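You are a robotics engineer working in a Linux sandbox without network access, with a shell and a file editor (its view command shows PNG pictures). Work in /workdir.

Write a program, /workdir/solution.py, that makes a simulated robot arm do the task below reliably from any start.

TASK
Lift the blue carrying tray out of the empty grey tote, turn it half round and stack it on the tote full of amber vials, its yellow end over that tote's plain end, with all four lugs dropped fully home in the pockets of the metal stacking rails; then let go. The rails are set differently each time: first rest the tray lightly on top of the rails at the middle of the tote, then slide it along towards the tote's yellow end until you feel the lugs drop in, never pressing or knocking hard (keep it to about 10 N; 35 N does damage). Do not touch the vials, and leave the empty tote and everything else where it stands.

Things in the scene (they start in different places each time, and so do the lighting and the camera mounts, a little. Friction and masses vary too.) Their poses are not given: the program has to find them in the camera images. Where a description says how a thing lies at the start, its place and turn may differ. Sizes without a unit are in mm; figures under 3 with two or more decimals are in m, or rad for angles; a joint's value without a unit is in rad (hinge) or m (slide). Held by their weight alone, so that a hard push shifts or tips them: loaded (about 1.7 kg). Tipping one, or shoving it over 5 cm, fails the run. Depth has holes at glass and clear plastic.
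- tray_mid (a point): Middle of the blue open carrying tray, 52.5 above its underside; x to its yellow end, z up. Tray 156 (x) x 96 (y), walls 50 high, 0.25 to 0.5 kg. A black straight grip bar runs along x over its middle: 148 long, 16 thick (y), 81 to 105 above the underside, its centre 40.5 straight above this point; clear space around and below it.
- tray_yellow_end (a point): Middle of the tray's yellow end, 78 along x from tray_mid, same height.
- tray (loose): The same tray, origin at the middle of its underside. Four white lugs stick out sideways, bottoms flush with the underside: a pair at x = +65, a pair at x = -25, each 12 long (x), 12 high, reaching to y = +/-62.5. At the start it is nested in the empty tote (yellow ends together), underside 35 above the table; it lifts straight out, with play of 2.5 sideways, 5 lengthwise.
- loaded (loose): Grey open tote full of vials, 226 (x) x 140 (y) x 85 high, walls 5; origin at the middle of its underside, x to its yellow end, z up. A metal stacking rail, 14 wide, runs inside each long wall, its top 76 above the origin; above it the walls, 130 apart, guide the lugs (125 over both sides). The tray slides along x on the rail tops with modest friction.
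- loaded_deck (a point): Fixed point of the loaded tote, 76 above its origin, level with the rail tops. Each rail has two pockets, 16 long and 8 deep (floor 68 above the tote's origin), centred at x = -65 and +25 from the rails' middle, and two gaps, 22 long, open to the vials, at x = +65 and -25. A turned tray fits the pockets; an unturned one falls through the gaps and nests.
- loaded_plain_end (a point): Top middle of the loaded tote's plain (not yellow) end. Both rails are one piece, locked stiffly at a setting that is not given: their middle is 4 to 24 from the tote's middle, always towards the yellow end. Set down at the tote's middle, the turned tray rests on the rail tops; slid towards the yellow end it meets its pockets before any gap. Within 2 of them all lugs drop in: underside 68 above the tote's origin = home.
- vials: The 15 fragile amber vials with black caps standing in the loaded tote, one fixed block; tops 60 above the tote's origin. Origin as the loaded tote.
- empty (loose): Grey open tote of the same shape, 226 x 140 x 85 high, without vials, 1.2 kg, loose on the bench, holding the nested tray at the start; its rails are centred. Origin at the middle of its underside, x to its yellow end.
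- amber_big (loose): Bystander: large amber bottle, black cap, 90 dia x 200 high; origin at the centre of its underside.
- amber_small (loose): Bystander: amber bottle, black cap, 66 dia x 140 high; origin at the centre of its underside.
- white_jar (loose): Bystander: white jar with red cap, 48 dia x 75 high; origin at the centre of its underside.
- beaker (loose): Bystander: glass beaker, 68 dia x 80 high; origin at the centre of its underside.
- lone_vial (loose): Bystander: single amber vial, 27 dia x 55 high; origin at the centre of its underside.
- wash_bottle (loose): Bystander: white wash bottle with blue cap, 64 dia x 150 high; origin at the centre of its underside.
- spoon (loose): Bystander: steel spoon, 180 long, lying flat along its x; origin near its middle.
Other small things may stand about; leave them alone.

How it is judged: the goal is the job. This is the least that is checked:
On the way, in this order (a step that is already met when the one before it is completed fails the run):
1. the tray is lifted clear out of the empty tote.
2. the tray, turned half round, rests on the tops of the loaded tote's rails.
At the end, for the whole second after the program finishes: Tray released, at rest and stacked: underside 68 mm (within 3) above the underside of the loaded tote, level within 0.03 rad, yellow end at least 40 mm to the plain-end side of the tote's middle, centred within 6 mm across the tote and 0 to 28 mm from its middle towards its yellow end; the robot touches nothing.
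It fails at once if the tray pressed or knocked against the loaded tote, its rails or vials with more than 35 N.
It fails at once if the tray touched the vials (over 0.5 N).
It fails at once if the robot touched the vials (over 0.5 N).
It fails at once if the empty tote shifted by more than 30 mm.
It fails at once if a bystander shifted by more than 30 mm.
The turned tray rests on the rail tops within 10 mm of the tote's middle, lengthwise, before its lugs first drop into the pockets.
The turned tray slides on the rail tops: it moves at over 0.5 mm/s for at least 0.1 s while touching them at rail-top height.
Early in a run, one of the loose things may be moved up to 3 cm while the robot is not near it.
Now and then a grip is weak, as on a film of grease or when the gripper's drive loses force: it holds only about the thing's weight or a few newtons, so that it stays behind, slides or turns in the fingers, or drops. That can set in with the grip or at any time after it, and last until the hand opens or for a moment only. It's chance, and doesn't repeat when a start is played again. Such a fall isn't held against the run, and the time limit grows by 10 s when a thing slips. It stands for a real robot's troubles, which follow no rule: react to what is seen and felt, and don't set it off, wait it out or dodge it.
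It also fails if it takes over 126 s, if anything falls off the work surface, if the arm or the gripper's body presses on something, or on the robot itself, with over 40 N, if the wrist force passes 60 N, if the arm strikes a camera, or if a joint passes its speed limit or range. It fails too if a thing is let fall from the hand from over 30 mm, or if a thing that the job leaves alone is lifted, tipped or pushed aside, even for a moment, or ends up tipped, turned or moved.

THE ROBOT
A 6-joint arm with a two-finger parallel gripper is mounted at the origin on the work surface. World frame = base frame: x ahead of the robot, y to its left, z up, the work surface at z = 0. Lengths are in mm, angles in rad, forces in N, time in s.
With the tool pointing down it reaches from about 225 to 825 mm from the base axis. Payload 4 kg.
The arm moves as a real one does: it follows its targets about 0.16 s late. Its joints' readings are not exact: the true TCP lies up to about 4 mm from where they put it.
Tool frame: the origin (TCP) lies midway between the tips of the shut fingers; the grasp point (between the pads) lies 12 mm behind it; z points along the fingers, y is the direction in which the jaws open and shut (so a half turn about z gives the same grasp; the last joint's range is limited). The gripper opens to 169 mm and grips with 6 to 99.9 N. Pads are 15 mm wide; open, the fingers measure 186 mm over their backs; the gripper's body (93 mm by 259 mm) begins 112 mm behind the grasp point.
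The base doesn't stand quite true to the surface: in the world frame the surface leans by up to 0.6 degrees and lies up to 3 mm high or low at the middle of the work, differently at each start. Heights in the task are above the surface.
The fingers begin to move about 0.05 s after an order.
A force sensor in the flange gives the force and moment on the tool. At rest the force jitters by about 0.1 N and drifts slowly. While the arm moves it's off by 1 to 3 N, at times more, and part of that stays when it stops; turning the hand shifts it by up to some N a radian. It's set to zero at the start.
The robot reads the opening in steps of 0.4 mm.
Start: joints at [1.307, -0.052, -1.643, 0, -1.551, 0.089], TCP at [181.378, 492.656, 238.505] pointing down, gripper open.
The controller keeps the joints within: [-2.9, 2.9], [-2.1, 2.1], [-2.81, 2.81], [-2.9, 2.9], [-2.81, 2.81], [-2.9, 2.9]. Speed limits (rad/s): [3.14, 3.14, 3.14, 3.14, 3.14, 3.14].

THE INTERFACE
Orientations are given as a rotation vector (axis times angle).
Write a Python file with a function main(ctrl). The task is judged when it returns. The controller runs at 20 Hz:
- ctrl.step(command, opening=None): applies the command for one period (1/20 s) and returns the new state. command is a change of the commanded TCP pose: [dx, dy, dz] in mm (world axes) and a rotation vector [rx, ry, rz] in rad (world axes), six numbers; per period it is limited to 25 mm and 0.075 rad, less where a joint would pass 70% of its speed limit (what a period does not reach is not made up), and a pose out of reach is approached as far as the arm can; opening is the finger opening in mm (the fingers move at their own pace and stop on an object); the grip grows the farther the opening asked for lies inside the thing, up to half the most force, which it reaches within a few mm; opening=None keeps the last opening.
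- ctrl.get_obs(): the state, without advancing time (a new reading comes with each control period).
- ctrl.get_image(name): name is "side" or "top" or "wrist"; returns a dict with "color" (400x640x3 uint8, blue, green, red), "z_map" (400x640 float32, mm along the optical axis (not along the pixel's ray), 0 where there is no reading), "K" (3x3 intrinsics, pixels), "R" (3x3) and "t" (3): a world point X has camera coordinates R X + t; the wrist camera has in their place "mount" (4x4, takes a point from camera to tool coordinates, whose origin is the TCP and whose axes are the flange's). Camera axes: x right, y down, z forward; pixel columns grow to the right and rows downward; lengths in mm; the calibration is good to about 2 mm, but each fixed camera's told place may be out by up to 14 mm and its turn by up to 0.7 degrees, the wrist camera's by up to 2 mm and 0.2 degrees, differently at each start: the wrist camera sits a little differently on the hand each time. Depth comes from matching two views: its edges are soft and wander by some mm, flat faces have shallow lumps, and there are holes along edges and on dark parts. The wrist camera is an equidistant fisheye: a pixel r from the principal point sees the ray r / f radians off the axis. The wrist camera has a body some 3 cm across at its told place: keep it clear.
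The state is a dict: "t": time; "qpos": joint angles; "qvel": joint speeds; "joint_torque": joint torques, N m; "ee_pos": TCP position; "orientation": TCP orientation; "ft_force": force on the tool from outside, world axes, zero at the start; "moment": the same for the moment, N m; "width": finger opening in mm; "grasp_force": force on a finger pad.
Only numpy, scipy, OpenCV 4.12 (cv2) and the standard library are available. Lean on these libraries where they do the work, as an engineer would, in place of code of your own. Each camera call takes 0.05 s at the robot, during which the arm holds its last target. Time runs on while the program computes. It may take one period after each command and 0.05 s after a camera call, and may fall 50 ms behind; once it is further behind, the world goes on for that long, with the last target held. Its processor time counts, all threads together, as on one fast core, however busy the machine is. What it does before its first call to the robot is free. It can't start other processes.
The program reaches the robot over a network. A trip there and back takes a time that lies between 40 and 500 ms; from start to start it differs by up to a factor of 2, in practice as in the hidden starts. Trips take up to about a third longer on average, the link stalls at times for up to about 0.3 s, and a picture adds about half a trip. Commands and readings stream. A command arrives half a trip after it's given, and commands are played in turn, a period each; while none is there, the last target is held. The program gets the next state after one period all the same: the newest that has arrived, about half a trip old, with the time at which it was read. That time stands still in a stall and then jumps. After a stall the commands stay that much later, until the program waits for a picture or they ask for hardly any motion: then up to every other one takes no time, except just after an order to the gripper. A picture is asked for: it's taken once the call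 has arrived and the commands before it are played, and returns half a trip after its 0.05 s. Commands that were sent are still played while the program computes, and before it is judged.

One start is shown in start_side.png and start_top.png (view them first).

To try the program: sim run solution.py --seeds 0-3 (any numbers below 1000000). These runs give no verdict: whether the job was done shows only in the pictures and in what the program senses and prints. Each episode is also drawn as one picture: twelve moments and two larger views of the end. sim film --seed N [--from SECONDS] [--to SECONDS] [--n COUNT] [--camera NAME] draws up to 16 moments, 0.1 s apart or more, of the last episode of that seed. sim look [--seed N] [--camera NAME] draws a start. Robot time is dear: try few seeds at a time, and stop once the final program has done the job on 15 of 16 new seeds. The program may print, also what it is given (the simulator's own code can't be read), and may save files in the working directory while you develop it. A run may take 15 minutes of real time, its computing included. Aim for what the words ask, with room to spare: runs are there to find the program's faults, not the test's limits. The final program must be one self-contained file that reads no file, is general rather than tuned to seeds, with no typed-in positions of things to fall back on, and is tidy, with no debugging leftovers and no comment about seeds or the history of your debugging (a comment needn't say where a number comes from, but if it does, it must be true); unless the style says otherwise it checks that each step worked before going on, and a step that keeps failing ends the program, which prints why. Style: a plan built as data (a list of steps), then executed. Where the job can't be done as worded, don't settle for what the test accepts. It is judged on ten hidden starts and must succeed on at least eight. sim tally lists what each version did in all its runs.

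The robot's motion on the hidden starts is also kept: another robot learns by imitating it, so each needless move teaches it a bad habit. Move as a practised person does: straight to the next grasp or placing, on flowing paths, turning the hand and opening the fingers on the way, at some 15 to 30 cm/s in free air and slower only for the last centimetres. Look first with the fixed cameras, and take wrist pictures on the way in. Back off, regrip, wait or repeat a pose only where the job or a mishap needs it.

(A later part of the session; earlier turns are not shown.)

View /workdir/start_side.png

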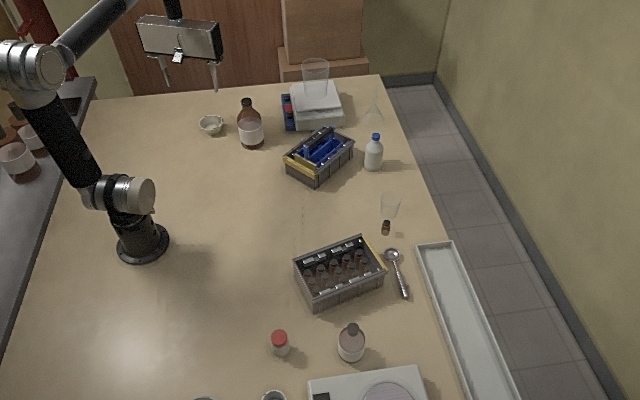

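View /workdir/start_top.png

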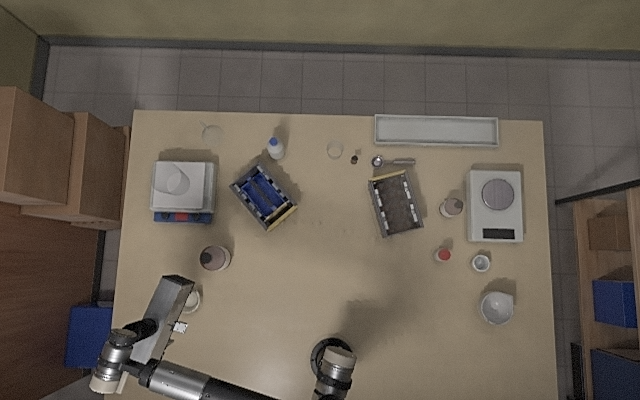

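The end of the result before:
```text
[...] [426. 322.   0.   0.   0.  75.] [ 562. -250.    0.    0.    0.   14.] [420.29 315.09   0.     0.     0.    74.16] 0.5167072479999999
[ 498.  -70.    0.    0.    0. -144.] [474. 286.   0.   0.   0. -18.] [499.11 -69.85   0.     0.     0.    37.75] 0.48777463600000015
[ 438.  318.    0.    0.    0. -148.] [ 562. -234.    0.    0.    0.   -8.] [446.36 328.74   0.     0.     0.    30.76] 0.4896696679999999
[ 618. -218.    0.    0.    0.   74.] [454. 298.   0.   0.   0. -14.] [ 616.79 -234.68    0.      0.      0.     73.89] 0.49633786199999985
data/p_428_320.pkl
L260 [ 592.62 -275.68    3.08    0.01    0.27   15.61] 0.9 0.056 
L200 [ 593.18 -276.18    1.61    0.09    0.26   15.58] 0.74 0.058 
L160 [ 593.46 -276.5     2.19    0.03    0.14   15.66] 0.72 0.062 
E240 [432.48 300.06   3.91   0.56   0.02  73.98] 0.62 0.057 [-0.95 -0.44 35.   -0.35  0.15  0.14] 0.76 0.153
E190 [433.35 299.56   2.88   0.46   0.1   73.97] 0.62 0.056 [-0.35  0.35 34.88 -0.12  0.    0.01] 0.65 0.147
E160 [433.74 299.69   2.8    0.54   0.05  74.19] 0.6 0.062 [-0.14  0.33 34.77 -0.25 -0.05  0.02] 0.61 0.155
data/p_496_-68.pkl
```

```bash
cd /workdir; cat > part_arm.py <<'E'


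# ---------------------------------------------------------------- motion

PERIOD = 0.05
FREE_SPEED, TURN_SPEED = 270.0, 1.25


def ease(duration, ramp):
    """Progress from 0 to 1, one value a period, with smooth speed ramps at both ends."""
    t = (np.arange(int(np.ceil(duration / PERIOD))) + 0.5) * PERIOD
    speed = np.sin(np.pi / 2 * np.minimum(1, np.minimum(t, t[::-1]) / ramp)) ** 2
    return np.cumsum(speed) / speed.sum()


def stroke(cruise_time, ramp=0.4):
    """`ease` for a move that would take `cruise_time` at full speed."""
    ramp = min(ramp, max(0.2, np.sqrt(ramp * cruise_time)))
    return ease(max(cruise_time + ramp, 2 * ramp), ramp)


class Arm:
    """Streams absolute TCP targets to the controller and takes pictures."""

    def __init__(self, ctrl):
        self.ctrl = ctrl
        self.obs = ctrl.get_obs()
        self.target = self.tcp
        x, y, _ = self.obs["ee_pos"]
        self.wrist_offset = np.hypot(x, y) * np.sin(self.obs["qpos"][0] - np.arctan2(y, x))

    @property
    def tcp(self):
        return pose(self.obs["ee_pos"], self.obs["orientation"])

    def base_angle(self, xy):
        """First joint's angle with the tool pointing down over `xy`."""
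        x, y = xy[0], xy[1]
        return np.arctan2(y, x) + np.arcsin(self.wrist_offset / np.hypot(x, y))

    def last_joint(self, T):
        return wrap(self.base_angle(T[:2, 3]) - yaw_of(T))

    def step(self, target, opening=None):
        change = np.r_[target[:3, 3] - self.target[:3, 3], rotvec_of(target @ inv(self.target))]
        self.target = target
        self.obs = self.ctrl.step(change, opening)

    def hold(self, periods, opening=None):
        for _ in range(periods):
            self.step(self.target, opening)

    def path(self, goal, height=None, clear_at=None, speed=FREE_SPEED):
        """A flowing path to `goal`: up to `height`, across while turning, and down.

        The strokes overlap. Going across starts once the TCP has risen to `clear_at`.
        """
        start = self.target
        z0, z1 = start[2, 3], goal[2, 3]
        height = max(z0, z1) if height is None else max(z0, z1, height)
        turn = self.last_joint(goal) - self.last_joint(start)
        swing = self.base_angle(goal[:2, 3]) - self.base_angle(start[:2, 3])
        distance = np.linalg.norm(goal[:2, 3] - start[:2, 3])
        lean0, lean1 = (rotvec_of(T @ DOWN @ pose(rotvec=(0, 0, -yaw_of(T)))) for T in (start, goal))
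        rise, fall = stroke((height - z0) / speed), stroke((height - z1) / speed)
        across = stroke(max(distance / speed, abs(swing - turn) / TURN_SPEED, abs(turn) / 1.7,
                            np.linalg.norm(lean1 - lean0) / 0.5), ramp=0.5)
        go = 0 if clear_at is None else int(np.sum(z0 + (height - z0) * rise[:-1] < clear_at))
        arrived = go + int(np.sum((1 - across) * (distance + 100 * abs(turn)) > 60))
        sink = max(arrived, go + len(across) - len(fall), len(rise) if height > z0 + 1 else 0)
        count = max(go + len(across), len(rise) * (height > z0), (sink + len(fall)) * (height > z1))

        def timed(progress, begin):
            return np.r_[np.zeros(begin), progress, np.ones(count)][:count]

        poses = []
        for up, over, down in zip(timed(rise, 0), timed(across, go), timed(fall, sink)):
            xy = start[:2, 3] + over * (goal[:2, 3] - start[:2, 3])
            z = z0 + up * (height - z0) - down * (height - z1)
            yaw = self.base_angle(xy) - self.last_joint(start) - over * turn
            poses.append(pose((*xy, z), lean0 + over * (lean1 - lean0))
                         @ pose(rotvec=(0, 0, yaw)) @ DOWN)
        return poses

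    def follow(self, poses, opening=None):
        for T in poses:
            self.step(T, opening)

    def look(self):
        """Wrist picture from rest; targets are from here on relative to the pose read with it."""
        self.hold(4)
        image = self.ctrl.get_image("wrist")
        self.obs = self.ctrl.get_obs()
        self.target = self.tcp
        return View(image, self.tcp)
E
cat > harness.py <<'E'

import pickle as _pk, os as _os
class _Rec:
    def __init__(s,c): s.c=c;s.log=[];s.pics=[];s.cum=np.zeros(3);s.op=None
    def get_obs(s): return s.c.get_obs()
    def step(s,cmd,opening=None):
        o=s.c.step(cmd,opening);s.cum=s.cum+cmd[:3];s.op=opening if opening is not None else s.op
        s.log.append((s.cum,np.array(cmd),s.op,o));return o
    def get_image(s,n):
        im=s.c.get_image(n);s.pics.append((n,im,s.c.get_obs(),len(s.log)));return im
_main=main
def main(ctrl):
    r=_Rec(ctrl);np.set_printoptions(precision=2,suppress=True,linewidth=200)
    try:_main(r)
    finally:
        nm='/workdir/data/r_%d.pkl'%(abs(r.pics[0][1]['t'][0]*1000)%100000);print('saved',nm)
        _pk.dump(dict(log=r.log,pics=r.pics),open(nm,'wb'))
E
cat > exp.py <<'E'
def s(T): return np.r_[T[:3,3],np.degrees(Rotation.from_matrix(T[:3,:3]).as_euler('xyz'))]
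def main(ctrl):
    arm=Arm(ctrl);e,l,_=survey_totes(View(ctrl.get_image('top')))
    def cost(side):
        g=arm.last_joint(e@side@DOWN);p=arm.last_joint(l@HALF_TURN@side@DOWN)
        return abs(g)+abs(g-p)+100*(max(abs(g),abs(p))>2.8)
    side=min((np.eye(4),HALF_TURN),key=cost)
    arm.follow(arm.path(e@pose((0,0,190))@side@DOWN),60)
    v=arm.look();tray,sh=measure_tray(v);print('tray',s(tray),sh)
    grip=pose((0,0,74))@side@DOWN
    arm.follow(arm.path(tray@grip,speed=150));arm.hold(3);print('F open',arm.obs['ft_force'])
    arm.hold(24,0);print('F shut',arm.obs['ft_force'],arm.obs['width'],arm.obs['grasp_force'])
    z=arm.target[2,3]
    arm.follow(arm.path(l@pose((0,0,115))@HALF_TURN@grip,clear_at=z+55,speed=200))
    for h in (92,80,None):
        v=arm.look();tray,sh=measure_tray(v);l,sh2=measure_tote(v,l);grip=inv(tray)@arm.tcp
        print('tote',s(l),'rel',s(inv(l)@tray@HALF_TURN),'grip',s(grip@DOWN),sh,sh2,arm.obs['ft_force'])
        if h:arm.follow(arm.path(l@pose((-3,0,h))@HALF_TURN@grip,speed=80))
    F=[]
    for k in range(6):arm.hold(1);F.append(arm.obs['ft_force'])
    F0=np.mean(F,0);T0=arm.target;R=l[:3,:3];d=np.zeros(3)
    def go(dd,tag):
        d[:]+=dd;arm.step(pose(R@d)@T0);f=R.T@(arm.obs['ft_force']-F0)
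        print(tag,'%.2f'%arm.obs['t'],d,R.T@(arm.obs['ee_pos']-T0[:3,3]),f,R.T@arm.obs['moment']);return f
    for k in range(150):
        f=go([0,0,-.075],'dn')
        if f[2]>4:break
    for k in range(14):f=go([0,0,0],'h')
    for k in range(200):
        f=go([.15,0,np.clip((f[2]-7)*.003,-.03,.03)],'sl')
        if f[2]<1.5 or f[0]<-10:break
    for k in range(12):f=go([0,0,0],'h')
    v=arm.look();tray,sh=measure_tray(v);l,sh2=measure_tote(v,l);print('rel',s(inv(l)@tray@HALF_TURN))
E
cat part_vision.py part_arm.py exp.py harness.py > probe2.py; sim run probe2.py --seeds 2
```

```text
seed 2: ran (27.5 s, 0.66 s of it while the program computed)
  peaks (forces smoothed over 0.04 s; joint_speed as a share of its limit): {'wrist_N': 13.0, 'joint_speed': 0.21}
  printed:
    tray [ 577.27 -178.91   35.17   -0.19   -0.33  128.53] 0.6747967479674797
    F open [-4.11 -0.29 -0.6 ]
    F shut [-4.32 -0.21  2.27] 15.488 49.948580861091614
    tote [589.31 160.9    3.35   0.41  -0.04 -14.4 ] rel [  7.26 -11.27 107.17  -0.72   0.97   0.41] grip [  1.37  -0.27  77.68   0.27  -0.87 179.91] 0.6178861788617886 0.4859154929577465 [-2.88 -1.69 -4.93]
    tote [588.98 160.43   3.36   0.34   0.03 -14.11] rel [-3.56  1.67 92.15  0.12 -0.19 -0.34] grip [  0.95   0.05  77.67   0.22  -0.75 179.99] 0.6300813008130082 0.7522522522522522 [-2.84 -1.78 -4.18]
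    tote [588.14 160.7    3.12   0.35   0.14 -14.13] rel [-1.7  -0.19 80.17  0.09 -0.1  -0.18] grip [   1.19    0.15   77.72    0.15   -0.77 -179.88] 0.6341463414634146 0.7342342342342343 [-2.99 -1.47 -4.3 ]
    dn 13.47 [ 0.    0.   -0.07] [-0.03 -0.02 -0.11] [ 0.23  0.08 -0.2 ] [ 0.    0.02 -0.03]
    dn 13.56 [ 0.    0.   -0.15] [-0.04 -0.02 -0.12] [-0.   -0.15  0.01] [ 0.    0.03 -0.03]
    dn 13.62 [ 0.    0.   -0.22] [-0.04 -0.02 -0.11] [0.03 0.1  0.19] [ 0.    0.02 -0.04]
    dn 13.65 [ 0.   0.  -0.3] [-0.04 -0.02 -0.12] [-0.1   0.1   0.11] [-0.    0.03 -0.04]
    dn 13.68 [ 0.    0.   -0.38] [-0.04 -0.02 -0.12] [-0.32 -0.03  0.07] [ 0.    0.03 -0.04]
    dn 13.74 [ 0.    0.   -0.45] [-0.04 -0.02 -0.12] [-0.11  0.02 -0.07] [-0.    0.02 -0.04]
    dn 13.79 [ 0.    0.   -0.53] [-0.04 -0.02 -0.12] [-0.02 -0.43 -0.26] [-0.    0.02 -0.04]
    dn 13.87 [ 0.   0.  -0.6] [-0.04 -0.02 -0.12] [0.21 0.11 0.03] [ 0.    0.02 -0.04]
    dn 13.88 [ 0.    0.   -0.67] [-0.03 -0.02 -0.11] [ 0.05  0.19 -0.16] [ 0.    0.02 -0.04]
    dn 13.93 [ 0.    0.   -0.75] [-0.03 -0.02 -0.12] [ 0.2  -0.13 -0.26] [-0.    0.02 -0.04]
    dn 14.01 [ 0.    0.   -0.82] [-0.02 -0.01 -0.21] [-0.17 -0.16 -0.21] [ 0.01  0.02 -0.04]
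    dn 14.07 [ 0.   0.  -0.9] [-0.04 -0.03 -0.33] [0.14 0.03 0.01] [ 0.    0.02 -0.04]
    dn 14.12 [ 0.    0.   -0.97] [-0.05 -0.03 -0.43] [-0.08  0.16 -0.32] [-0.    0.02 -0.03]
    dn 14.17 [ 0.    0.   -1.05] [-0.06 -0.04 -0.51] [ 0.2   0.04 -0.03] [-0.    0.03 -0.03]
    dn 14.19 [ 0.    0.   -1.12] [-0.05 -0.04 -0.55] [-0.06  0.25  0.11] [-0.    0.03 -0.04]
    dn 14.24 [ 0.   0.  -1.2] [-0.05 -0.04 -0.62] [ 0.06  0.27 -0.14] [-0.    0.02 -0.04]
    dn 14.31 [ 0.    0.   -1.27] [-0.04 -0.03 -0.72] [ 0.37  0.28 -0.2 ] [-0.    0.03 -0.04]
    dn 14.37 [ 0.    0.   -1.35] [-0.04 -0.03 -0.83] [ 0.09  0.39 -0.27] [ 0.    0.03 -0.03]
    dn 14.42 [ 0.    0.   -1.42] [-0.04 -0.03 -0.92] [ 0.38  0.44 -0.18] [ 0.    0.03 -0.03]
    dn 14.47 [ 0.   0.  -1.5] [-0.04 -0.03 -1.  ] [-0.13  0.4   0.05] [ 0.    0.03 -0.04]
    dn 14.50 [ 0.    0.   -1.57] [-0.04 -0.04 -1.04] [ 0.1  -0.13 -0.14] [-0.01  0.02 -0.03]
    dn 14.54 [ 0.    0.   -1.65] [-0.04 -0.03 -1.09] [-0.26  0.2  -0.11] [ 0.    0.02 -0.04]
    dn 14.61 [ 0.    0.   -1.72] [-0.04 -0.03 -1.17] [0.32 0.38 0.15] [ 0.    0.02 -0.04]
    dn 14.67 [ 0.   0.  -1.8] [-0.04 -0.03 -1.25] [0.42 0.85 0.26] [-0.    0.02 -0.03]
    dn 14.72 [ 0.    0.   -1.87] [-0.03 -0.03 -1.33] [ 0.59  0.41 -0.23] [-0.    0.03 -0.03]
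    dn 14.77 [ 0.    0.   -1.95] [-0.03 -0.03 -1.4 ] [ 0.31  0.26 -0.14] [ 0.    0.03 -0.03]
    dn 14.81 [ 0.    0.   -2.02] [-0.03 -0.03 -1.47] [ 0.16  0.34 -0.42] [-0.    0.02 -0.04]
    dn 14.85 [ 0.   0.  -2.1] [-0.03 -0.03 -1.53] [ 0.05  0.2  -0.22] [ 0.    0.02 -0.03]
    dn 14.92 [ 0.    0.   -2.17] [-0.04 -0.04 -1.63] [ 0.    0.16 -0.27] [-0.    0.02 -0.03]
    dn 14.97 [ 0.    0.   -2.25] [-0.04 -0.03 -1.71] [ 0.06  0.3  -0.13] [-0.    0.03 -0.04]
    dn 15.02 [ 0.    0.   -2.33] [-0.03 -0.03 -1.78] [-0.07  0.27 -0.3 ] [ 0.    0.02 -0.03]
    dn 15.07 [ 0.   0.  -2.4] [-0.03 -0.03 -1.85] [-0.16  0.47  0.17] [ 0.    0.02 -0.04]
    dn 15.11 [ 0.    0.   -2.48] [-0.03 -0.04 -1.92] [-0.22  0.53 -0.3 ] [ 0.    0.02 -0.04]
    dn 15.15 [ 0.    0.   -2.55] [-0.04 -0.03 -1.98] [-0.26  0.47  0.21] [ 0.    0.02 -0.03]
    dn 15.22 [ 0.    0.   -2.63] [-0.03 -0.04 -2.08] [ 0.05  0.15 -0.04] [-0.    0.02 -0.04]
    dn 15.27 [ 0.   0.  -2.7] [-0.03 -0.04 -2.15] [-0.01  0.25 -0.12] [ 0.    0.03 -0.04]
    dn 15.30 [ 0.    0.   -2.78] [-0.03 -0.04 -2.21] [ 0.01  0.53 -0.14] [ 0.    0.02 -0.04]
    dn 15.34 [ 0.    0.   -2.85] [-0.04 -0.04 -2.27] [ 0.06  0.4  -0.08] [-0.01  0.02 -0.04]
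    dn 15.38 [ 0.    0.   -2.93] [-0.03 -0.04 -2.33] [-0.09  0.65 -0.2 ] [-0.    0.03 -0.04]
    dn 15.47 [ 0.  0. -3.] [-0.03 -0.04 -2.45] [0.08 0.4  0.28] [-0.01  0.02 -0.03]
    dn 15.49 [ 0.    0.   -3.08] [-0.03 -0.04 -2.49] [0.01 0.41 0.46] [-0.01  0.02 -0.04]
    dn 15.54 [ 0.    0.   -3.15] [-0.03 -0.04 -2.57] [-0.2   0.42 -0.  ] [-0.    0.03 -0.04]
    dn 15.61 [ 0.    0.   -3.23] [-0.03 -0.04 -2.66] [-0.18  0.54  0.34] [-0.    0.02 -0.04]
    dn 15.66 [ 0.   0.  -3.3] [-0.03 -0.04 -2.74] [-0.1   0.39  0.04] [-0.01  0.02 -0.04]
    dn 15.71 [ 0.    0.   -3.38] [-0.03 -0.04 -2.82] [0.21 0.37 0.  ] [-0.01  0.03 -0.04]
    dn 15.76 [ 0.    0.   -3.45] [-0.03 -0.04 -2.89] [-0.12  0.6   0.24] [-0.    0.02 -0.04]
    dn 15.80 [ 0.    0.   -3.53] [-0.03 -0.04 -2.95] [0.01 0.56 0.24] [-0.    0.02 -0.04]
    dn 15.84 [ 0.   0.  -3.6] [-0.03 -0.04 -3.01] [-0.1   0.33  0.18] [-0.01  0.02 -0.04]
    dn 15.91 [ 0.    0.   -3.68] [-0.03 -0.04 -3.12] [-0.06  0.68  0.2 ] [-0.01  0.02 -0.04]
    dn 15.96 [ 0.    0.   -3.75] [-0.03 -0.04 -3.19] [-0.08  0.79  0.35] [-0.02  0.02 -0.04]
    dn 16.00 [ 0.    0.   -3.83] [-0.03 -0.04 -3.25] [-0.39  0.47 -0.03] [-0.01  0.03 -0.04]
    dn 16.05 [ 0.   0.  -3.9] [-0.03 -0.04 -3.33] [-0.26  0.49  0.28] [-0.01  0.02 -0.04]
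    dn 16.10 [ 0.    0.   -3.98] [-0.03 -0.04 -3.4 ] [-0.22  0.53  0.32] [-0.01  0.02 -0.04]
    dn 16.11 [ 0.    0.   -4.05] [-0.03 -0.04 -3.41] [-0.38  0.23  0.45] [-0.01  0.03 -0.04]
    dn 16.16 [ 0.    0.   -4.13] [-0.03 -0.04 -3.49] [-0.32  0.6   0.31] [-0.    0.02 -0.04]
    dn 16.23 [ 0.   0.  -4.2] [-0.03 -0.04 -3.61] [0.13 0.4  0.41] [-0.01  0.03 -0.04]
    dn 16.27 [ 0.    0.   -4.28] [-0.03 -0.05 -3.65] [ 0.2   0.36 -0.  ] [-0.01  0.02 -0.04]
    dn 16.32 [ 0.    0.   -4.35] [-0.03 -0.04 -3.73] [-0.01  0.36  0.16] [-0.    0.03 -0.04]
    dn 16.42 [ 0.    0.   -4.43] [-0.03 -0.05 -3.88] [0.03 0.44 0.46] [ 0.    0.03 -0.03]
    dn 16.45 [ 0.   0.  -4.5] [-0.03 -0.05 -3.93] [0.05 0.36 0.07] [-0.01  0.02 -0.04]
    dn 16.52 [ 0.    0.   -4.58] [-0.02 -0.05 -4.03] [0.23 0.41 0.22] [-0.01  0.03 -0.03]
    dn 16.57 [ 0.    0.   -4.65] [-0.02 -0.04 -4.09] [0.4 0.4 0.4] [-0.01  0.03 -0.04]
    dn 16.60 [ 0.    0.   -4.73] [-0.   -0.04 -4.11] [0.09 0.38 0.57] [-0.02  0.03 -0.04]
    dn 16.65 [ 0.   0.  -4.8] [ 0.02 -0.03 -4.13] [0.09 0.34 0.82] [-0.04  0.02 -0.04]
    dn 16.68 [ 0.    0.   -4.88] [ 0.02 -0.02 -4.15] [-0.    0.11  0.92] [-0.04  0.02 -0.04]
    dn 16.73 [ 0.    0.   -4.95] [ 0.05 -0.01 -4.17] [0.15 0.16 0.92] [-0.05  0.04 -0.04]
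    dn 16.77 [ 0.    0.   -5.03] [ 0.06 -0.01 -4.18] [0.18 0.24 1.42] [-0.07  0.06 -0.04]
    dn 16.79 [ 0.   0.  -5.1] [ 0.06 -0.01 -4.18] [0.33 0.16 1.62] [-0.07  0.07 -0.03]
    dn 16.79 [ 0.    0.   -5.18] [ 0.06 -0.01 -4.18] [0.33 0.16 1.62] [-0.07  0.07 -0.03]
    dn 16.95 [ 0.    0.   -5.25] [ 0.06 -0.01 -4.2 ] [-0.38 -0.05  3.59] [-0.12  0.19 -0.03]
    dn 17.02 [ 0.    0.   -5.33] [ 0.07 -0.01 -4.21] [-0.5  -0.08  4.88] [-0.13  0.26 -0.04]
    h 17.06 [ 0.    0.   -5.33] [ 0.07 -0.01 -4.22] [-0.57 -0.35  5.38] [-0.15  0.29 -0.04]
    h 17.11 [ 0.    0.   -5.33] [ 0.07 -0.01 -4.22] [-1.1  -0.3   5.88] [-0.17  0.33 -0.04]
    h 17.16 [ 0.    0.   -5.33] [ 0.08 -0.   -4.23] [-1.19 -0.36  6.89] [-0.18  0.39 -0.04]
    h 17.18 [ 0.    0.   -5.33] [ 0.08 -0.   -4.23] [-1.6  -0.5   7.21] [-0.2   0.42 -0.04]
    h 17.23 [ 0.    0.   -5.33] [ 0.09 -0.   -4.24] [-1.56 -0.46  8.23] [-0.22  0.48 -0.04]
    h 17.26 [ 0.    0.   -5.33] [ 0.09  0.   -4.25] [-1.81 -0.4   9.05] [-0.23  0.51 -0.04]
    h 17.31 [ 0.    0.   -5.33] [ 0.09  0.   -4.26] [-1.97 -0.5   9.93] [-0.25  0.57 -0.04]
    h 17.42 [ 0.    0.   -5.33] [ 0.1   0.01 -4.27] [-2.25 -0.52 10.92] [-0.28  0.63 -0.04]
    h 17.43 [ 0.    0.   -5.33] [ 0.1   0.   -4.27] [-2.37 -0.91 11.06] [-0.28  0.64 -0.04]
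    h 17.48 [ 0.    0.   -5.33] [ 0.1   0.   -4.27] [-2.29 -0.41 10.77] [-0.28  0.65 -0.04]
    h 17.56 [ 0.    0.   -5.33] [ 0.1   0.01 -4.27] [-2.31 -0.67 11.19] [-0.29  0.65 -0.04]
    h 17.62 [ 0.    0.   -5.33] [ 0.1   0.01 -4.27] [-2.51 -0.74 10.95] [-0.28  0.65 -0.04]
    h 17.67 [ 0.    0.   -5.33] [ 0.1   0.   -4.27] [-2.27 -0.9  10.71] [-0.28  0.65 -0.04]
    h 17.72 [ 0.    0.   -5.33] [ 0.1   0.   -4.27] [-2.27 -0.71 10.93] [-0.28  0.64 -0.04]
    sl 17.73 [ 0.15  0.   -5.31] [ 0.09  0.   -4.27] [-2.31 -0.74 11.06] [-0.28  0.65 -0.03]
    sl 17.78 [ 0.3  0.  -5.3] [ 0.1   0.01 -4.27] [-2.4  -0.81 10.97] [-0.28  0.66 -0.04]
    sl 17.86 [ 0.45  0.   -5.29] [ 0.1   0.   -4.27] [-2.38 -0.73 10.86] [-0.28  0.65 -0.04]
    sl 17.88 [ 0.6   0.   -5.28] [ 0.1   0.01 -4.27] [-2.31 -0.74 10.77] [-0.28  0.64 -0.04]
    sl 17.93 [ 0.75  0.   -5.27] [ 0.1   0.01 -4.27] [-2.47 -0.7  11.11] [-0.28  0.64 -0.05]
    sl 17.99 [ 0.9   0.   -5.25] [ 0.1   0.   -4.27] [-2.57 -0.75 11.02] [-0.28  0.65 -0.05]
    sl 18.05 [ 1.05  0.   -5.24] [ 0.1   0.01 -4.27] [-2.29 -0.54 10.95] [-0.28  0.64 -0.04]
    sl 18.10 [ 1.2   0.   -5.23] [ 0.09  0.   -4.27] [-2.4  -0.56 10.85] [-0.28  0.65 -0.03]
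    sl 18.17 [ 1.35  0.   -5.22] [ 0.1   0.01 -4.27] [-2.29 -0.7  10.9 ] [-0.29  0.65 -0.04]
    sl 18.18 [ 1.5   0.   -5.21] [ 0.1   0.01 -4.27] [-2.41 -0.68 10.82] [-0.28  0.65 -0.04]
    sl 18.23 [ 1.65  0.   -5.2 ] [ 0.1   0.01 -4.27] [-2.3  -0.74 11.03] [-0.28  0.64 -0.04]
    sl 18.30 [ 1.8   0.   -5.18] [ 0.1   0.   -4.28] [-2.64 -0.63 12.16] [-0.29  0.7  -0.04]
    sl 18.37 [ 1.95  0.   -5.17] [ 0.11  0.01 -4.29] [-2.69 -0.77 13.82] [-0.31  0.77 -0.05]
    sl 18.41 [ 2.1   0.   -5.15] [ 0.11  0.01 -4.31] [-2.72 -0.52 14.77] [-0.32  0.81 -0.05]
    sl 18.45 [ 2.25  0.   -5.12] [ 0.11  0.01 -4.31] [-3.07 -0.87 15.34] [-0.33  0.85 -0.05]
    sl 18.52 [ 2.4  0.  -5.1] [ 0.11  0.01 -4.33] [-3.73 -0.78 16.77] [-0.35  0.91 -0.05]
    sl 18.57 [ 2.55  0.   -5.07] [ 0.13  0.02 -4.33] [-4.38 -1.3  16.9 ] [-0.46  1.08 -0.05]
    sl 18.60 [ 2.7   0.   -5.04] [ 0.23  0.06 -4.32] [-3.45 -0.8  16.12] [-0.36  0.93 -0.04]
    sl 18.66 [ 2.85  0.   -5.01] [ 0.36  0.1  -4.32] [-3.74 -0.78 16.41] [-0.34  0.96 -0.04]
    sl 18.71 [ 3.    0.   -4.98] [ 0.49  0.14 -4.32] [-3.64 -0.61 16.37] [-0.31  0.96 -0.04]
    sl 18.75 [ 3.15  0.   -4.96] [ 0.61  0.18 -4.33] [-3.63 -0.98 16.08] [-0.29  0.97 -0.04]
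    sl 18.81 [ 3.3   0.   -4.93] [ 0.79  0.23 -4.32] [-3.73 -0.69 16.2 ] [-0.27  0.97 -0.04]
    sl 18.86 [ 3.45  0.   -4.9 ] [ 0.93  0.26 -4.32] [-3.77 -0.29 16.22] [-0.25  0.97 -0.04]
    sl 18.91 [ 3.6   0.   -4.87] [ 1.08  0.3  -4.31] [-3.74 -0.57 15.69] [-0.23  0.96 -0.04]
    sl 18.95 [ 3.75  0.   -4.85] [ 1.2   0.32 -4.31] [-3.81  0.07 15.65] [-0.22  0.97 -0.04]
    sl 18.97 [ 3.9   0.   -4.82] [ 1.26  0.33 -4.31] [-3.8   0.11 15.67] [-0.21  0.96 -0.05]
    sl 18.97 [ 4.05  0.   -4.8 ] [ 1.26  0.33 -4.31] [-3.8   0.11 15.67] [-0.21  0.96 -0.05]
    sl 18.97 [ 4.2   0.   -4.77] [ 1.26  0.33 -4.31] [-3.8   0.11 15.67] [-0.21  0.96 -0.05]
    sl 19.15 [ 4.35  0.   -4.74] [ 1.84  0.42 -4.31] [-3.98 -0.21 15.38] [-0.17  0.95 -0.04]
    sl 19.21 [ 4.5   0.   -4.72] [ 2.03  0.45 -4.3 ] [-4.11  0.23 15.27] [-0.16  0.95 -0.04]
    sl 19.27 [ 4.65  0.   -4.69] [ 2.2   0.47 -4.3 ] [-3.86 -0.14 15.19] [-0.15  0.94 -0.03]
    sl 19.32 [ 4.8   0.   -4.67] [ 2.3   0.49 -4.3 ] [-3.59  0.19 15.37] [-0.14  0.95 -0.05]
    sl 19.33 [ 4.95  0.   -4.64] [ 2.32  0.49 -4.3 ] [-3.73 -0.04 15.  ] [-0.15  0.95 -0.05]
    sl 19.38 [ 5.1   0.   -4.62] [ 2.4  0.5 -4.3] [-3.54 -0.14 14.71] [-0.15  0.94 -0.04]
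    sl 19.44 [ 5.25  0.   -4.6 ] [ 2.52  0.51 -4.3 ] [-3.3  -0.16 14.63] [-0.15  0.95 -0.03]
    sl 19.48 [ 5.4   0.   -4.57] [ 2.64  0.53 -4.3 ] [-3.99  0.21 14.55] [-0.14  0.94 -0.04]
    sl 19.53 [ 5.55  0.   -4.55] [ 2.79  0.54 -4.29] [-3.51  0.13 14.47] [-0.13  0.94 -0.04]
    sl 19.61 [ 5.7   0.   -4.53] [ 3.02  0.57 -4.29] [-3.96  0.01 14.5 ] [-0.12  0.93 -0.04]
    sl 19.64 [ 5.85  0.   -4.51] [ 3.13  0.57 -4.29] [-3.93  0.12 14.22] [-0.12  0.93 -0.04]
    sl 19.69 [ 6.    0.   -4.48] [ 3.3   0.59 -4.29] [-3.9  -0.22 14.24] [-0.11  0.93 -0.04]
    sl 19.75 [ 6.15  0.   -4.46] [ 3.49  0.6  -4.28] [-3.83 -0.11 14.27] [-0.11  0.92 -0.04]
    sl 19.82 [ 6.3   0.   -4.44] [ 3.71  0.62 -4.29] [-3.67 -0.06 14.12] [-0.11  0.92 -0.04]
    sl 19.87 [ 6.45  0.   -4.42] [ 3.88  0.63 -4.29] [-3.97  0.27 13.98] [-0.1   0.91 -0.04]
    sl 19.91 [ 6.6  0.  -4.4] [ 4.02  0.64 -4.28] [-3.57 -0.14 13.65] [-0.11  0.91 -0.04]
    sl 19.95 [ 6.75  0.   -4.38] [ 4.16  0.65 -4.28] [-3.29  0.1  13.7 ] [-0.11  0.91 -0.04]
    sl 20.00 [ 6.9   0.   -4.36] [ 4.32  0.66 -4.28] [-3.5   0.17 13.55] [-0.1   0.91 -0.04]
    sl 20.07 [ 7.05  0.   -4.34] [ 4.54  0.68 -4.28] [-3.49  0.19 13.84] [-0.1   0.9  -0.04]
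    sl 20.11 [ 7.2   0.   -4.32] [ 4.68  0.68 -4.28] [-3.77  0.   13.25] [-0.1   0.9  -0.05]
    sl 20.16 [ 7.35  0.   -4.3 ] [ 4.86  0.7  -4.27] [-3.72 -0.01 13.38] [-0.1   0.9  -0.04]
    sl 20.19 [ 7.5   0.   -4.28] [ 4.96  0.7  -4.27] [-3.61  0.11 13.23] [-0.1   0.9  -0.04]
    sl 20.24 [ 7.65  0.   -4.26] [ 5.13  0.71 -4.27] [-3.82 -0.03 13.11] [-0.09  0.89 -0.04]
    sl 20.30 [ 7.8   0.   -4.24] [ 5.29  0.71 -4.27] [-3.87  0.02 13.2 ] [-0.05  0.88 -0.03]
    sl 20.37 [ 7.95  0.   -4.23] [ 5.47  0.71 -4.27] [-4.    0.06 12.96] [-0.05  0.88 -0.04]
    sl 20.41 [ 8.1   0.   -4.21] [ 5.59  0.72 -4.26] [-3.41  0.14 12.83] [-0.05  0.88 -0.04]
    sl 20.43 [ 8.25  0.   -4.19] [ 5.66  0.71 -4.26] [-3.61  0.07 13.18] [-0.05  0.87 -0.04]
    sl 20.52 [ 8.4   0.   -4.17] [ 5.9   0.72 -4.26] [-3.62 -0.15 12.91] [-0.04  0.86 -0.05]
    sl 20.56 [ 8.55  0.   -4.15] [ 6.03  0.71 -4.26] [-3.29  0.3  13.02] [-0.04  0.87 -0.04]
    sl 20.61 [ 8.7   0.   -4.14] [ 6.17  0.71 -4.26] [-3.37  0.31 12.88] [-0.04  0.86 -0.04]
    sl 20.65 [ 8.85  0.   -4.12] [ 6.3   0.71 -4.26] [-3.6   0.12 12.64] [-0.04  0.86 -0.04]
    sl 20.70 [ 9.   0.  -4.1] [ 6.45  0.71 -4.26] [-3.46  0.37 12.62] [-0.03  0.85 -0.04]
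    sl 20.73 [ 9.15  0.   -4.08] [ 6.52  0.71 -4.26] [-3.24  0.41 12.42] [-0.03  0.85 -0.03]
    sl 20.77 [ 9.3   0.   -4.07] [ 6.66  0.7  -4.26] [-3.7   0.38 12.52] [-0.03  0.85 -0.05]
    sl 20.85 [ 9.45  0.   -4.05] [ 6.89  0.7  -4.26] [-3.46  0.09 12.54] [-0.03  0.84 -0.04]
    sl 20.91 [ 9.6   0.   -4.03] [ 7.06  0.7  -4.26] [-3.59  0.06 12.61] [-0.03  0.84 -0.04]
    sl 20.96 [ 9.75  0.   -4.02] [ 7.21  0.69 -4.25] [-3.18  0.04 12.58] [-0.03  0.84 -0.04]
    sl 21.01 [ 9.9  0.  -4. ] [ 7.35  0.69 -4.25] [-3.29  0.46 12.55] [-0.03  0.83 -0.05]
    sl 21.07 [10.05  0.   -3.98] [ 7.52  0.69 -4.25] [-3.52  0.52 12.43] [-0.04  0.83 -0.04]
    sl 21.12 [10.2   0.   -3.97] [ 7.67  0.68 -4.25] [-3.53  0.4  12.42] [-0.03  0.82 -0.04]
    sl 21.17 [10.35  0.   -3.95] [ 7.82  0.68 -4.25] [-3.44  0.22 12.54] [-0.02  0.83 -0.04]
    sl 21.21 [10.5   0.   -3.94] [ 7.94  0.68 -4.25] [-3.61  0.27 12.48] [-0.02  0.82 -0.04]
    sl 21.25 [10.65  0.   -3.92] [ 8.06  0.68 -4.25] [-3.44  0.35 12.04] [-0.02  0.81 -0.04]
    sl 21.30 [10.8  0.  -3.9] [ 8.21  0.67 -4.25] [-3.78  0.62 11.96] [-0.02  0.81 -0.04]
    sl 21.34 [10.95  0.   -3.89] [ 8.33  0.67 -4.25] [-3.41  0.33 12.02] [-0.02  0.82 -0.05]
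    sl 21.39 [11.1   0.   -3.87] [ 8.48  0.66 -4.24] [-3.49  0.34 11.91] [-0.02  0.81 -0.04]
    sl 21.45 [11.25  0.   -3.86] [ 8.66  0.66 -4.24] [-3.52  0.07 11.96] [-0.03  0.81 -0.04]
    sl 21.50 [11.4   0.   -3.84] [ 8.8   0.65 -4.24] [-3.16  0.57 11.93] [-0.02  0.81 -0.04]
    sl 21.55 [11.55  0.   -3.83] [ 8.94  0.65 -4.24] [-3.16  0.4  11.89] [-0.03  0.8  -0.04]
    sl 21.61 [11.7   0.   -3.81] [ 9.12  0.64 -4.24] [-3.33  0.37 11.58] [-0.02  0.79 -0.04]
    sl 21.67 [11.85  0.   -3.8 ] [ 9.29  0.64 -4.24] [-3.63  0.32 12.39] [-0.02  0.79 -0.04]
    sl 21.71 [12.    0.   -3.78] [ 9.41  0.63 -4.24] [-2.92  0.52 11.9 ] [-0.02  0.79 -0.05]
    sl 21.74 [12.15  0.   -3.77] [ 9.51  0.63 -4.24] [-3.23  0.26 11.64] [-0.02  0.78 -0.05]
    sl 21.79 [12.3   0.   -3.76] [ 9.66  0.62 -4.24] [-3.33  0.36 11.93] [-0.02  0.79 -0.04]
    sl 21.84 [12.45  0.   -3.74] [ 9.81  0.63 -4.23] [-2.78  0.   11.55] [-0.    0.78 -0.04]
    sl 21.90 [12.6   0.   -3.73] [ 9.98  0.62 -4.24] [-3.06 -0.03 11.47] [-0.01  0.78 -0.04]
    sl 21.96 [12.75  0.   -3.71] [10.15  0.62 -4.24] [-2.93 -0.05 11.53] [-0.01  0.77 -0.04]
    sl 22.01 [12.9  0.  -3.7] [10.3   0.61 -4.24] [-2.76 -0.12 11.57] [-0.01  0.78 -0.04]
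    sl 22.07 [13.05  0.   -3.69] [10.47  0.6  -4.23] [-2.66 -0.2  11.57] [-0.    0.77 -0.04]
    sl 22.11 [13.2   0.   -3.67] [10.59  0.6  -4.23] [-3.1   0.11 11.27] [-0.01  0.76 -0.04]
    sl 22.16 [13.35  0.   -3.66] [10.74  0.6  -4.23] [-3.32 -0.27 11.24] [-0.01  0.76 -0.04]
    sl 22.22 [13.5   0.   -3.65] [10.91  0.59 -4.23] [-2.65  0.48 11.35] [-0.01  0.77 -0.04]
    sl 22.27 [13.65  0.   -3.63] [11.06  0.59 -4.23] [-2.97  0.34 11.31] [-0.02  0.76 -0.04]
    sl 22.32 [13.8   0.   -3.62] [11.21  0.59 -4.23] [-3.02  0.31 11.17] [-0.01  0.76 -0.04]
    sl 22.34 [13.95  0.   -3.61] [11.28  0.58 -4.23] [-2.64  0.09 11.27] [-0.01  0.76 -0.04]
    sl 22.39 [14.1  0.  -3.6] [11.43  0.58 -4.23] [-2.69  0.13 11.35] [-0.01  0.75 -0.05]
    sl 22.47 [14.25  0.   -3.58] [11.65  0.57 -4.23] [-2.81  0.01 10.76] [-0.01  0.75 -0.04]
    sl 22.51 [14.4   0.   -3.57] [11.78  0.57 -4.23] [-3.15 -0.1  11.26] [-0.    0.75 -0.05]
    sl 22.57 [14.55  0.   -3.56] [11.95  0.56 -4.23] [-2.97 -0.15 10.82] [-0.    0.74 -0.05]
    sl 22.62 [14.7   0.   -3.55] [12.09  0.56 -4.23] [-2.8  -0.29 10.9 ] [ 0.    0.74 -0.04]
    sl 22.65 [14.85  0.   -3.54] [12.2   0.55 -4.23] [-3.13 -0.23 10.85] [-0.    0.74 -0.04]
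    sl 22.70 [15.    0.   -3.52] [12.34  0.55 -4.23] [-2.97 -0.16 11.16] [-0.01  0.74 -0.04]
    sl 22.77 [15.15  0.   -3.51] [12.54  0.55 -4.23] [-2.97 -0.44 10.97] [-0.    0.74 -0.04]
    sl 22.82 [15.3  0.  -3.5] [12.69  0.54 -4.23] [-2.89 -0.01 11.27] [-0.01  0.73 -0.05]
    sl 22.87 [15.45  0.   -3.49] [12.83  0.54 -4.23] [-2.75  0.06 10.84] [-0.01  0.73 -0.04]
    sl 22.92 [15.6   0.   -3.48] [12.98  0.54 -4.22] [-3.07  0.25 11.04] [-0.01  0.72 -0.05]
    sl 22.94 [15.75  0.   -3.46] [13.06  0.53 -4.23] [-2.96  0.09 10.89] [-0.01  0.72 -0.04]
    sl 22.98 [15.9   0.   -3.45] [13.15  0.53 -4.23] [-2.79  0.13 11.14] [-0.01  0.72 -0.04]
    sl 23.05 [16.05  0.   -3.44] [13.38  0.52 -4.23] [-3.34  0.08 10.98] [-0.01  0.72 -0.04]
    sl 23.11 [16.2   0.   -3.43] [13.55  0.52 -4.23] [-3.06 -0.4  10.83] [-0.    0.72 -0.05]
    sl 23.16 [16.35  0.   -3.42] [13.7   0.51 -4.23] [-3.13  0.01 10.97] [-0.    0.72 -0.04]
    sl 23.21 [16.5  0.  -3.4] [13.84  0.51 -4.23] [-3.   0.3 10.7] [-0.01  0.71 -0.05]
    sl 23.27 [16.65  0.   -3.39] [14.02  0.5  -4.23] [-2.91  0.19 10.63] [-0.01  0.71 -0.04]
    sl 23.32 [16.8   0.   -3.38] [14.16  0.5  -4.23] [-3.03  0.17 10.86] [-0.01  0.71 -0.05]
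    sl 23.32 [16.95  0.   -3.37] [14.19  0.5  -4.23] [-3.05  0.15 10.44] [ 0.    0.71 -0.05]
    sl 23.36 [17.1   0.   -3.36] [14.29  0.5  -4.23] [-3.03  0.51 10.61] [-0.    0.71 -0.05]
    sl 23.47 [17.25  0.   -3.35] [14.61  0.49 -4.23] [-3.2  -0.03 10.46] [-0.    0.7  -0.05]
    sl 23.48 [17.4   0.   -3.34] [14.66  0.49 -4.23] [-3.13 -0.02 10.6 ] [ 0.    0.71 -0.04]
    sl 23.53 [17.55  0.   -3.33] [14.8   0.49 -4.24] [-2.73  0.06 10.5 ] [-0.01  0.7  -0.05]
    sl 23.59 [17.7   0.   -3.32] [14.98  0.48 -4.24] [-2.69  0.32 10.73] [-0.01  0.7  -0.05]
    sl 23.64 [17.85  0.   -3.31] [15.12  0.48 -4.24] [-3.03  0.13 10.1 ] [ 0.    0.7  -0.05]
    sl 23.69 [18.   0.  -3.3] [15.27  0.48 -4.24] [-3.26  0.   10.42] [-0.    0.69 -0.05]
    sl 23.76 [18.15  0.   -3.29] [15.47  0.47 -4.24] [-3.38  0.31 10.39] [ 0.    0.69 -0.06]
    sl 23.82 [18.3   0.   -3.28] [15.64  0.46 -4.25] [-3.01 -0.08 10.39] [-0.    0.7  -0.05]
    sl 23.87 [18.45  0.   -3.27] [15.79  0.46 -4.25] [-2.82 -0.02 10.42] [-0.    0.69 -0.05]
    sl 23.92 [18.6   0.   -3.26] [15.93  0.45 -4.25] [-3.09 -0.11 10.51] [ 0.    0.68 -0.05]
    sl 23.95 [18.75  0.   -3.25] [16.03  0.45 -4.26] [-3.05  0.29 10.43] [-0.    0.69 -0.04]
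    sl 24.00 [18.9   0.   -3.24] [16.18  0.45 -4.26] [-2.92  0.25 10.17] [-0.    0.68 -0.04]
    sl 24.06 [19.05  0.   -3.23] [16.35  0.44 -4.27] [-2.89  0.11 10.34] [ 0.    0.69 -0.05]
    sl 24.11 [19.2   0.   -3.22] [16.49  0.44 -4.28] [-2.76  0.67 10.34] [ 0.    0.68 -0.05]
    sl 24.16 [19.35  0.   -3.21] [16.64  0.43 -4.29] [-2.8   0.47 10.19] [ 0.01  0.68 -0.04]
    sl 24.19 [19.5  0.  -3.2] [16.74  0.42 -4.29] [-2.46  0.24 10.03] [ 0.    0.68 -0.05]
    sl 24.24 [19.65  0.   -3.19] [16.88  0.42 -4.3 ] [-2.64  0.56  9.91] [-0.01  0.67 -0.04]
    sl 24.30 [19.8   0.   -3.18] [17.04  0.42 -4.32] [-2.71  0.43  9.87] [ 0.01  0.68 -0.05]
    sl 24.37 [19.95  0.   -3.17] [17.24  0.41 -4.34] [-2.41  0.26  9.54] [ 0.    0.68 -0.04]
    sl 24.41 [20.1   0.   -3.16] [17.36  0.4  -4.36] [-2.52  0.09  9.58] [ 0.02  0.67 -0.04]
    sl 24.46 [20.25  0.   -3.15] [17.5   0.4  -4.38] [-2.17  0.52  9.48] [ 0.02  0.67 -0.04]
    sl 24.51 [20.4   0.   -3.15] [17.64  0.4  -4.41] [-2.32  0.23  9.01] [ 0.02  0.67 -0.05]
    sl 24.56 [20.55  0.   -3.14] [17.79  0.4  -4.46] [-2.21  0.25  7.73] [ 0.08  0.54 -0.05]
    sl 24.61 [20.7   0.   -3.14] [17.98  0.36 -4.76] [-0.47  1.39  5.96] [ 0.04  0.15 -0.08]
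    sl 24.65 [20.85  0.   -3.14] [18.18  0.31 -4.8 ] [-1.08  0.82  6.02] [-0.03  0.38 -0.11]
    sl 24.70 [21.    0.   -3.15] [18.37  0.12 -5.08] [-1.    0.11 -0.01] [ 0.19  0.12 -0.03]
    h 24.76 [21.    0.   -3.15] [18.77 -0.09 -5.86] [-0.32  0.37 -0.95] [ 0.03 -0.01 -0.05]
    h 24.82 [21.    0.   -3.15] [18.74 -0.45 -5.91] [-0.45  0.27 -0.7 ] [ 0.01 -0.   -0.05]
    h 24.86 [21.    0.   -3.15] [18.75 -0.66 -5.68] [-0.6  -0.24 -0.07] [-0.05  0.1  -0.04]
    h 24.91 [21.    0.   -3.15] [19.18 -0.59 -5.27] [-0.19  0.5  -0.33] [ 0.01 -0.   -0.04]
    h 24.97 [21.    0.   -3.15] [19.64 -0.48 -4.75] [-0.21  0.44 -0.53] [ 0.01  0.01 -0.04]
    h 25.01 [21.    0.   -3.15] [19.91 -0.42 -4.43] [-0.13  0.35 -0.18] [ 0.02  0.01 -0.04]
    h 25.02 [21.    0.   -3.15] [20.   -0.4  -4.31] [-0.13  0.28 -0.99] [ 0.02  0.02 -0.03]
    h 25.06 [21.    0.   -3.15] [20.17 -0.37 -4.12] [-0.18  0.1  -0.81] [ 0.01  0.02 -0.04]
    h 25.06 [21.    0.   -3.15] [20.17 -0.37 -4.12] [-0.18  0.1  -0.81] [ 0.01  0.02 -0.04]
    h 25.21 [21.    0.   -3.15] [20.78 -0.25 -3.58] [-0.16  0.14 -0.84] [ 0.01  0.02 -0.04]
    h 25.26 [21.    0.   -3.15] [20.9  -0.22 -3.48] [ 0.13  0.34 -0.88] [ 0.02  0.02 -0.04]
    h 25.31 [21.    0.   -3.15] [20.97 -0.2  -3.41] [ 0.08  0.33 -1.46] [ 0.02  0.02 -0.04]
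    rel [18.4  -0.36 76.61  0.1  -0.01 -0.14]
    saved /workdir/data/r_27234.pkl
seed 2 drawn, picture: /workdir/pics/film_10_2.png
1 run
```

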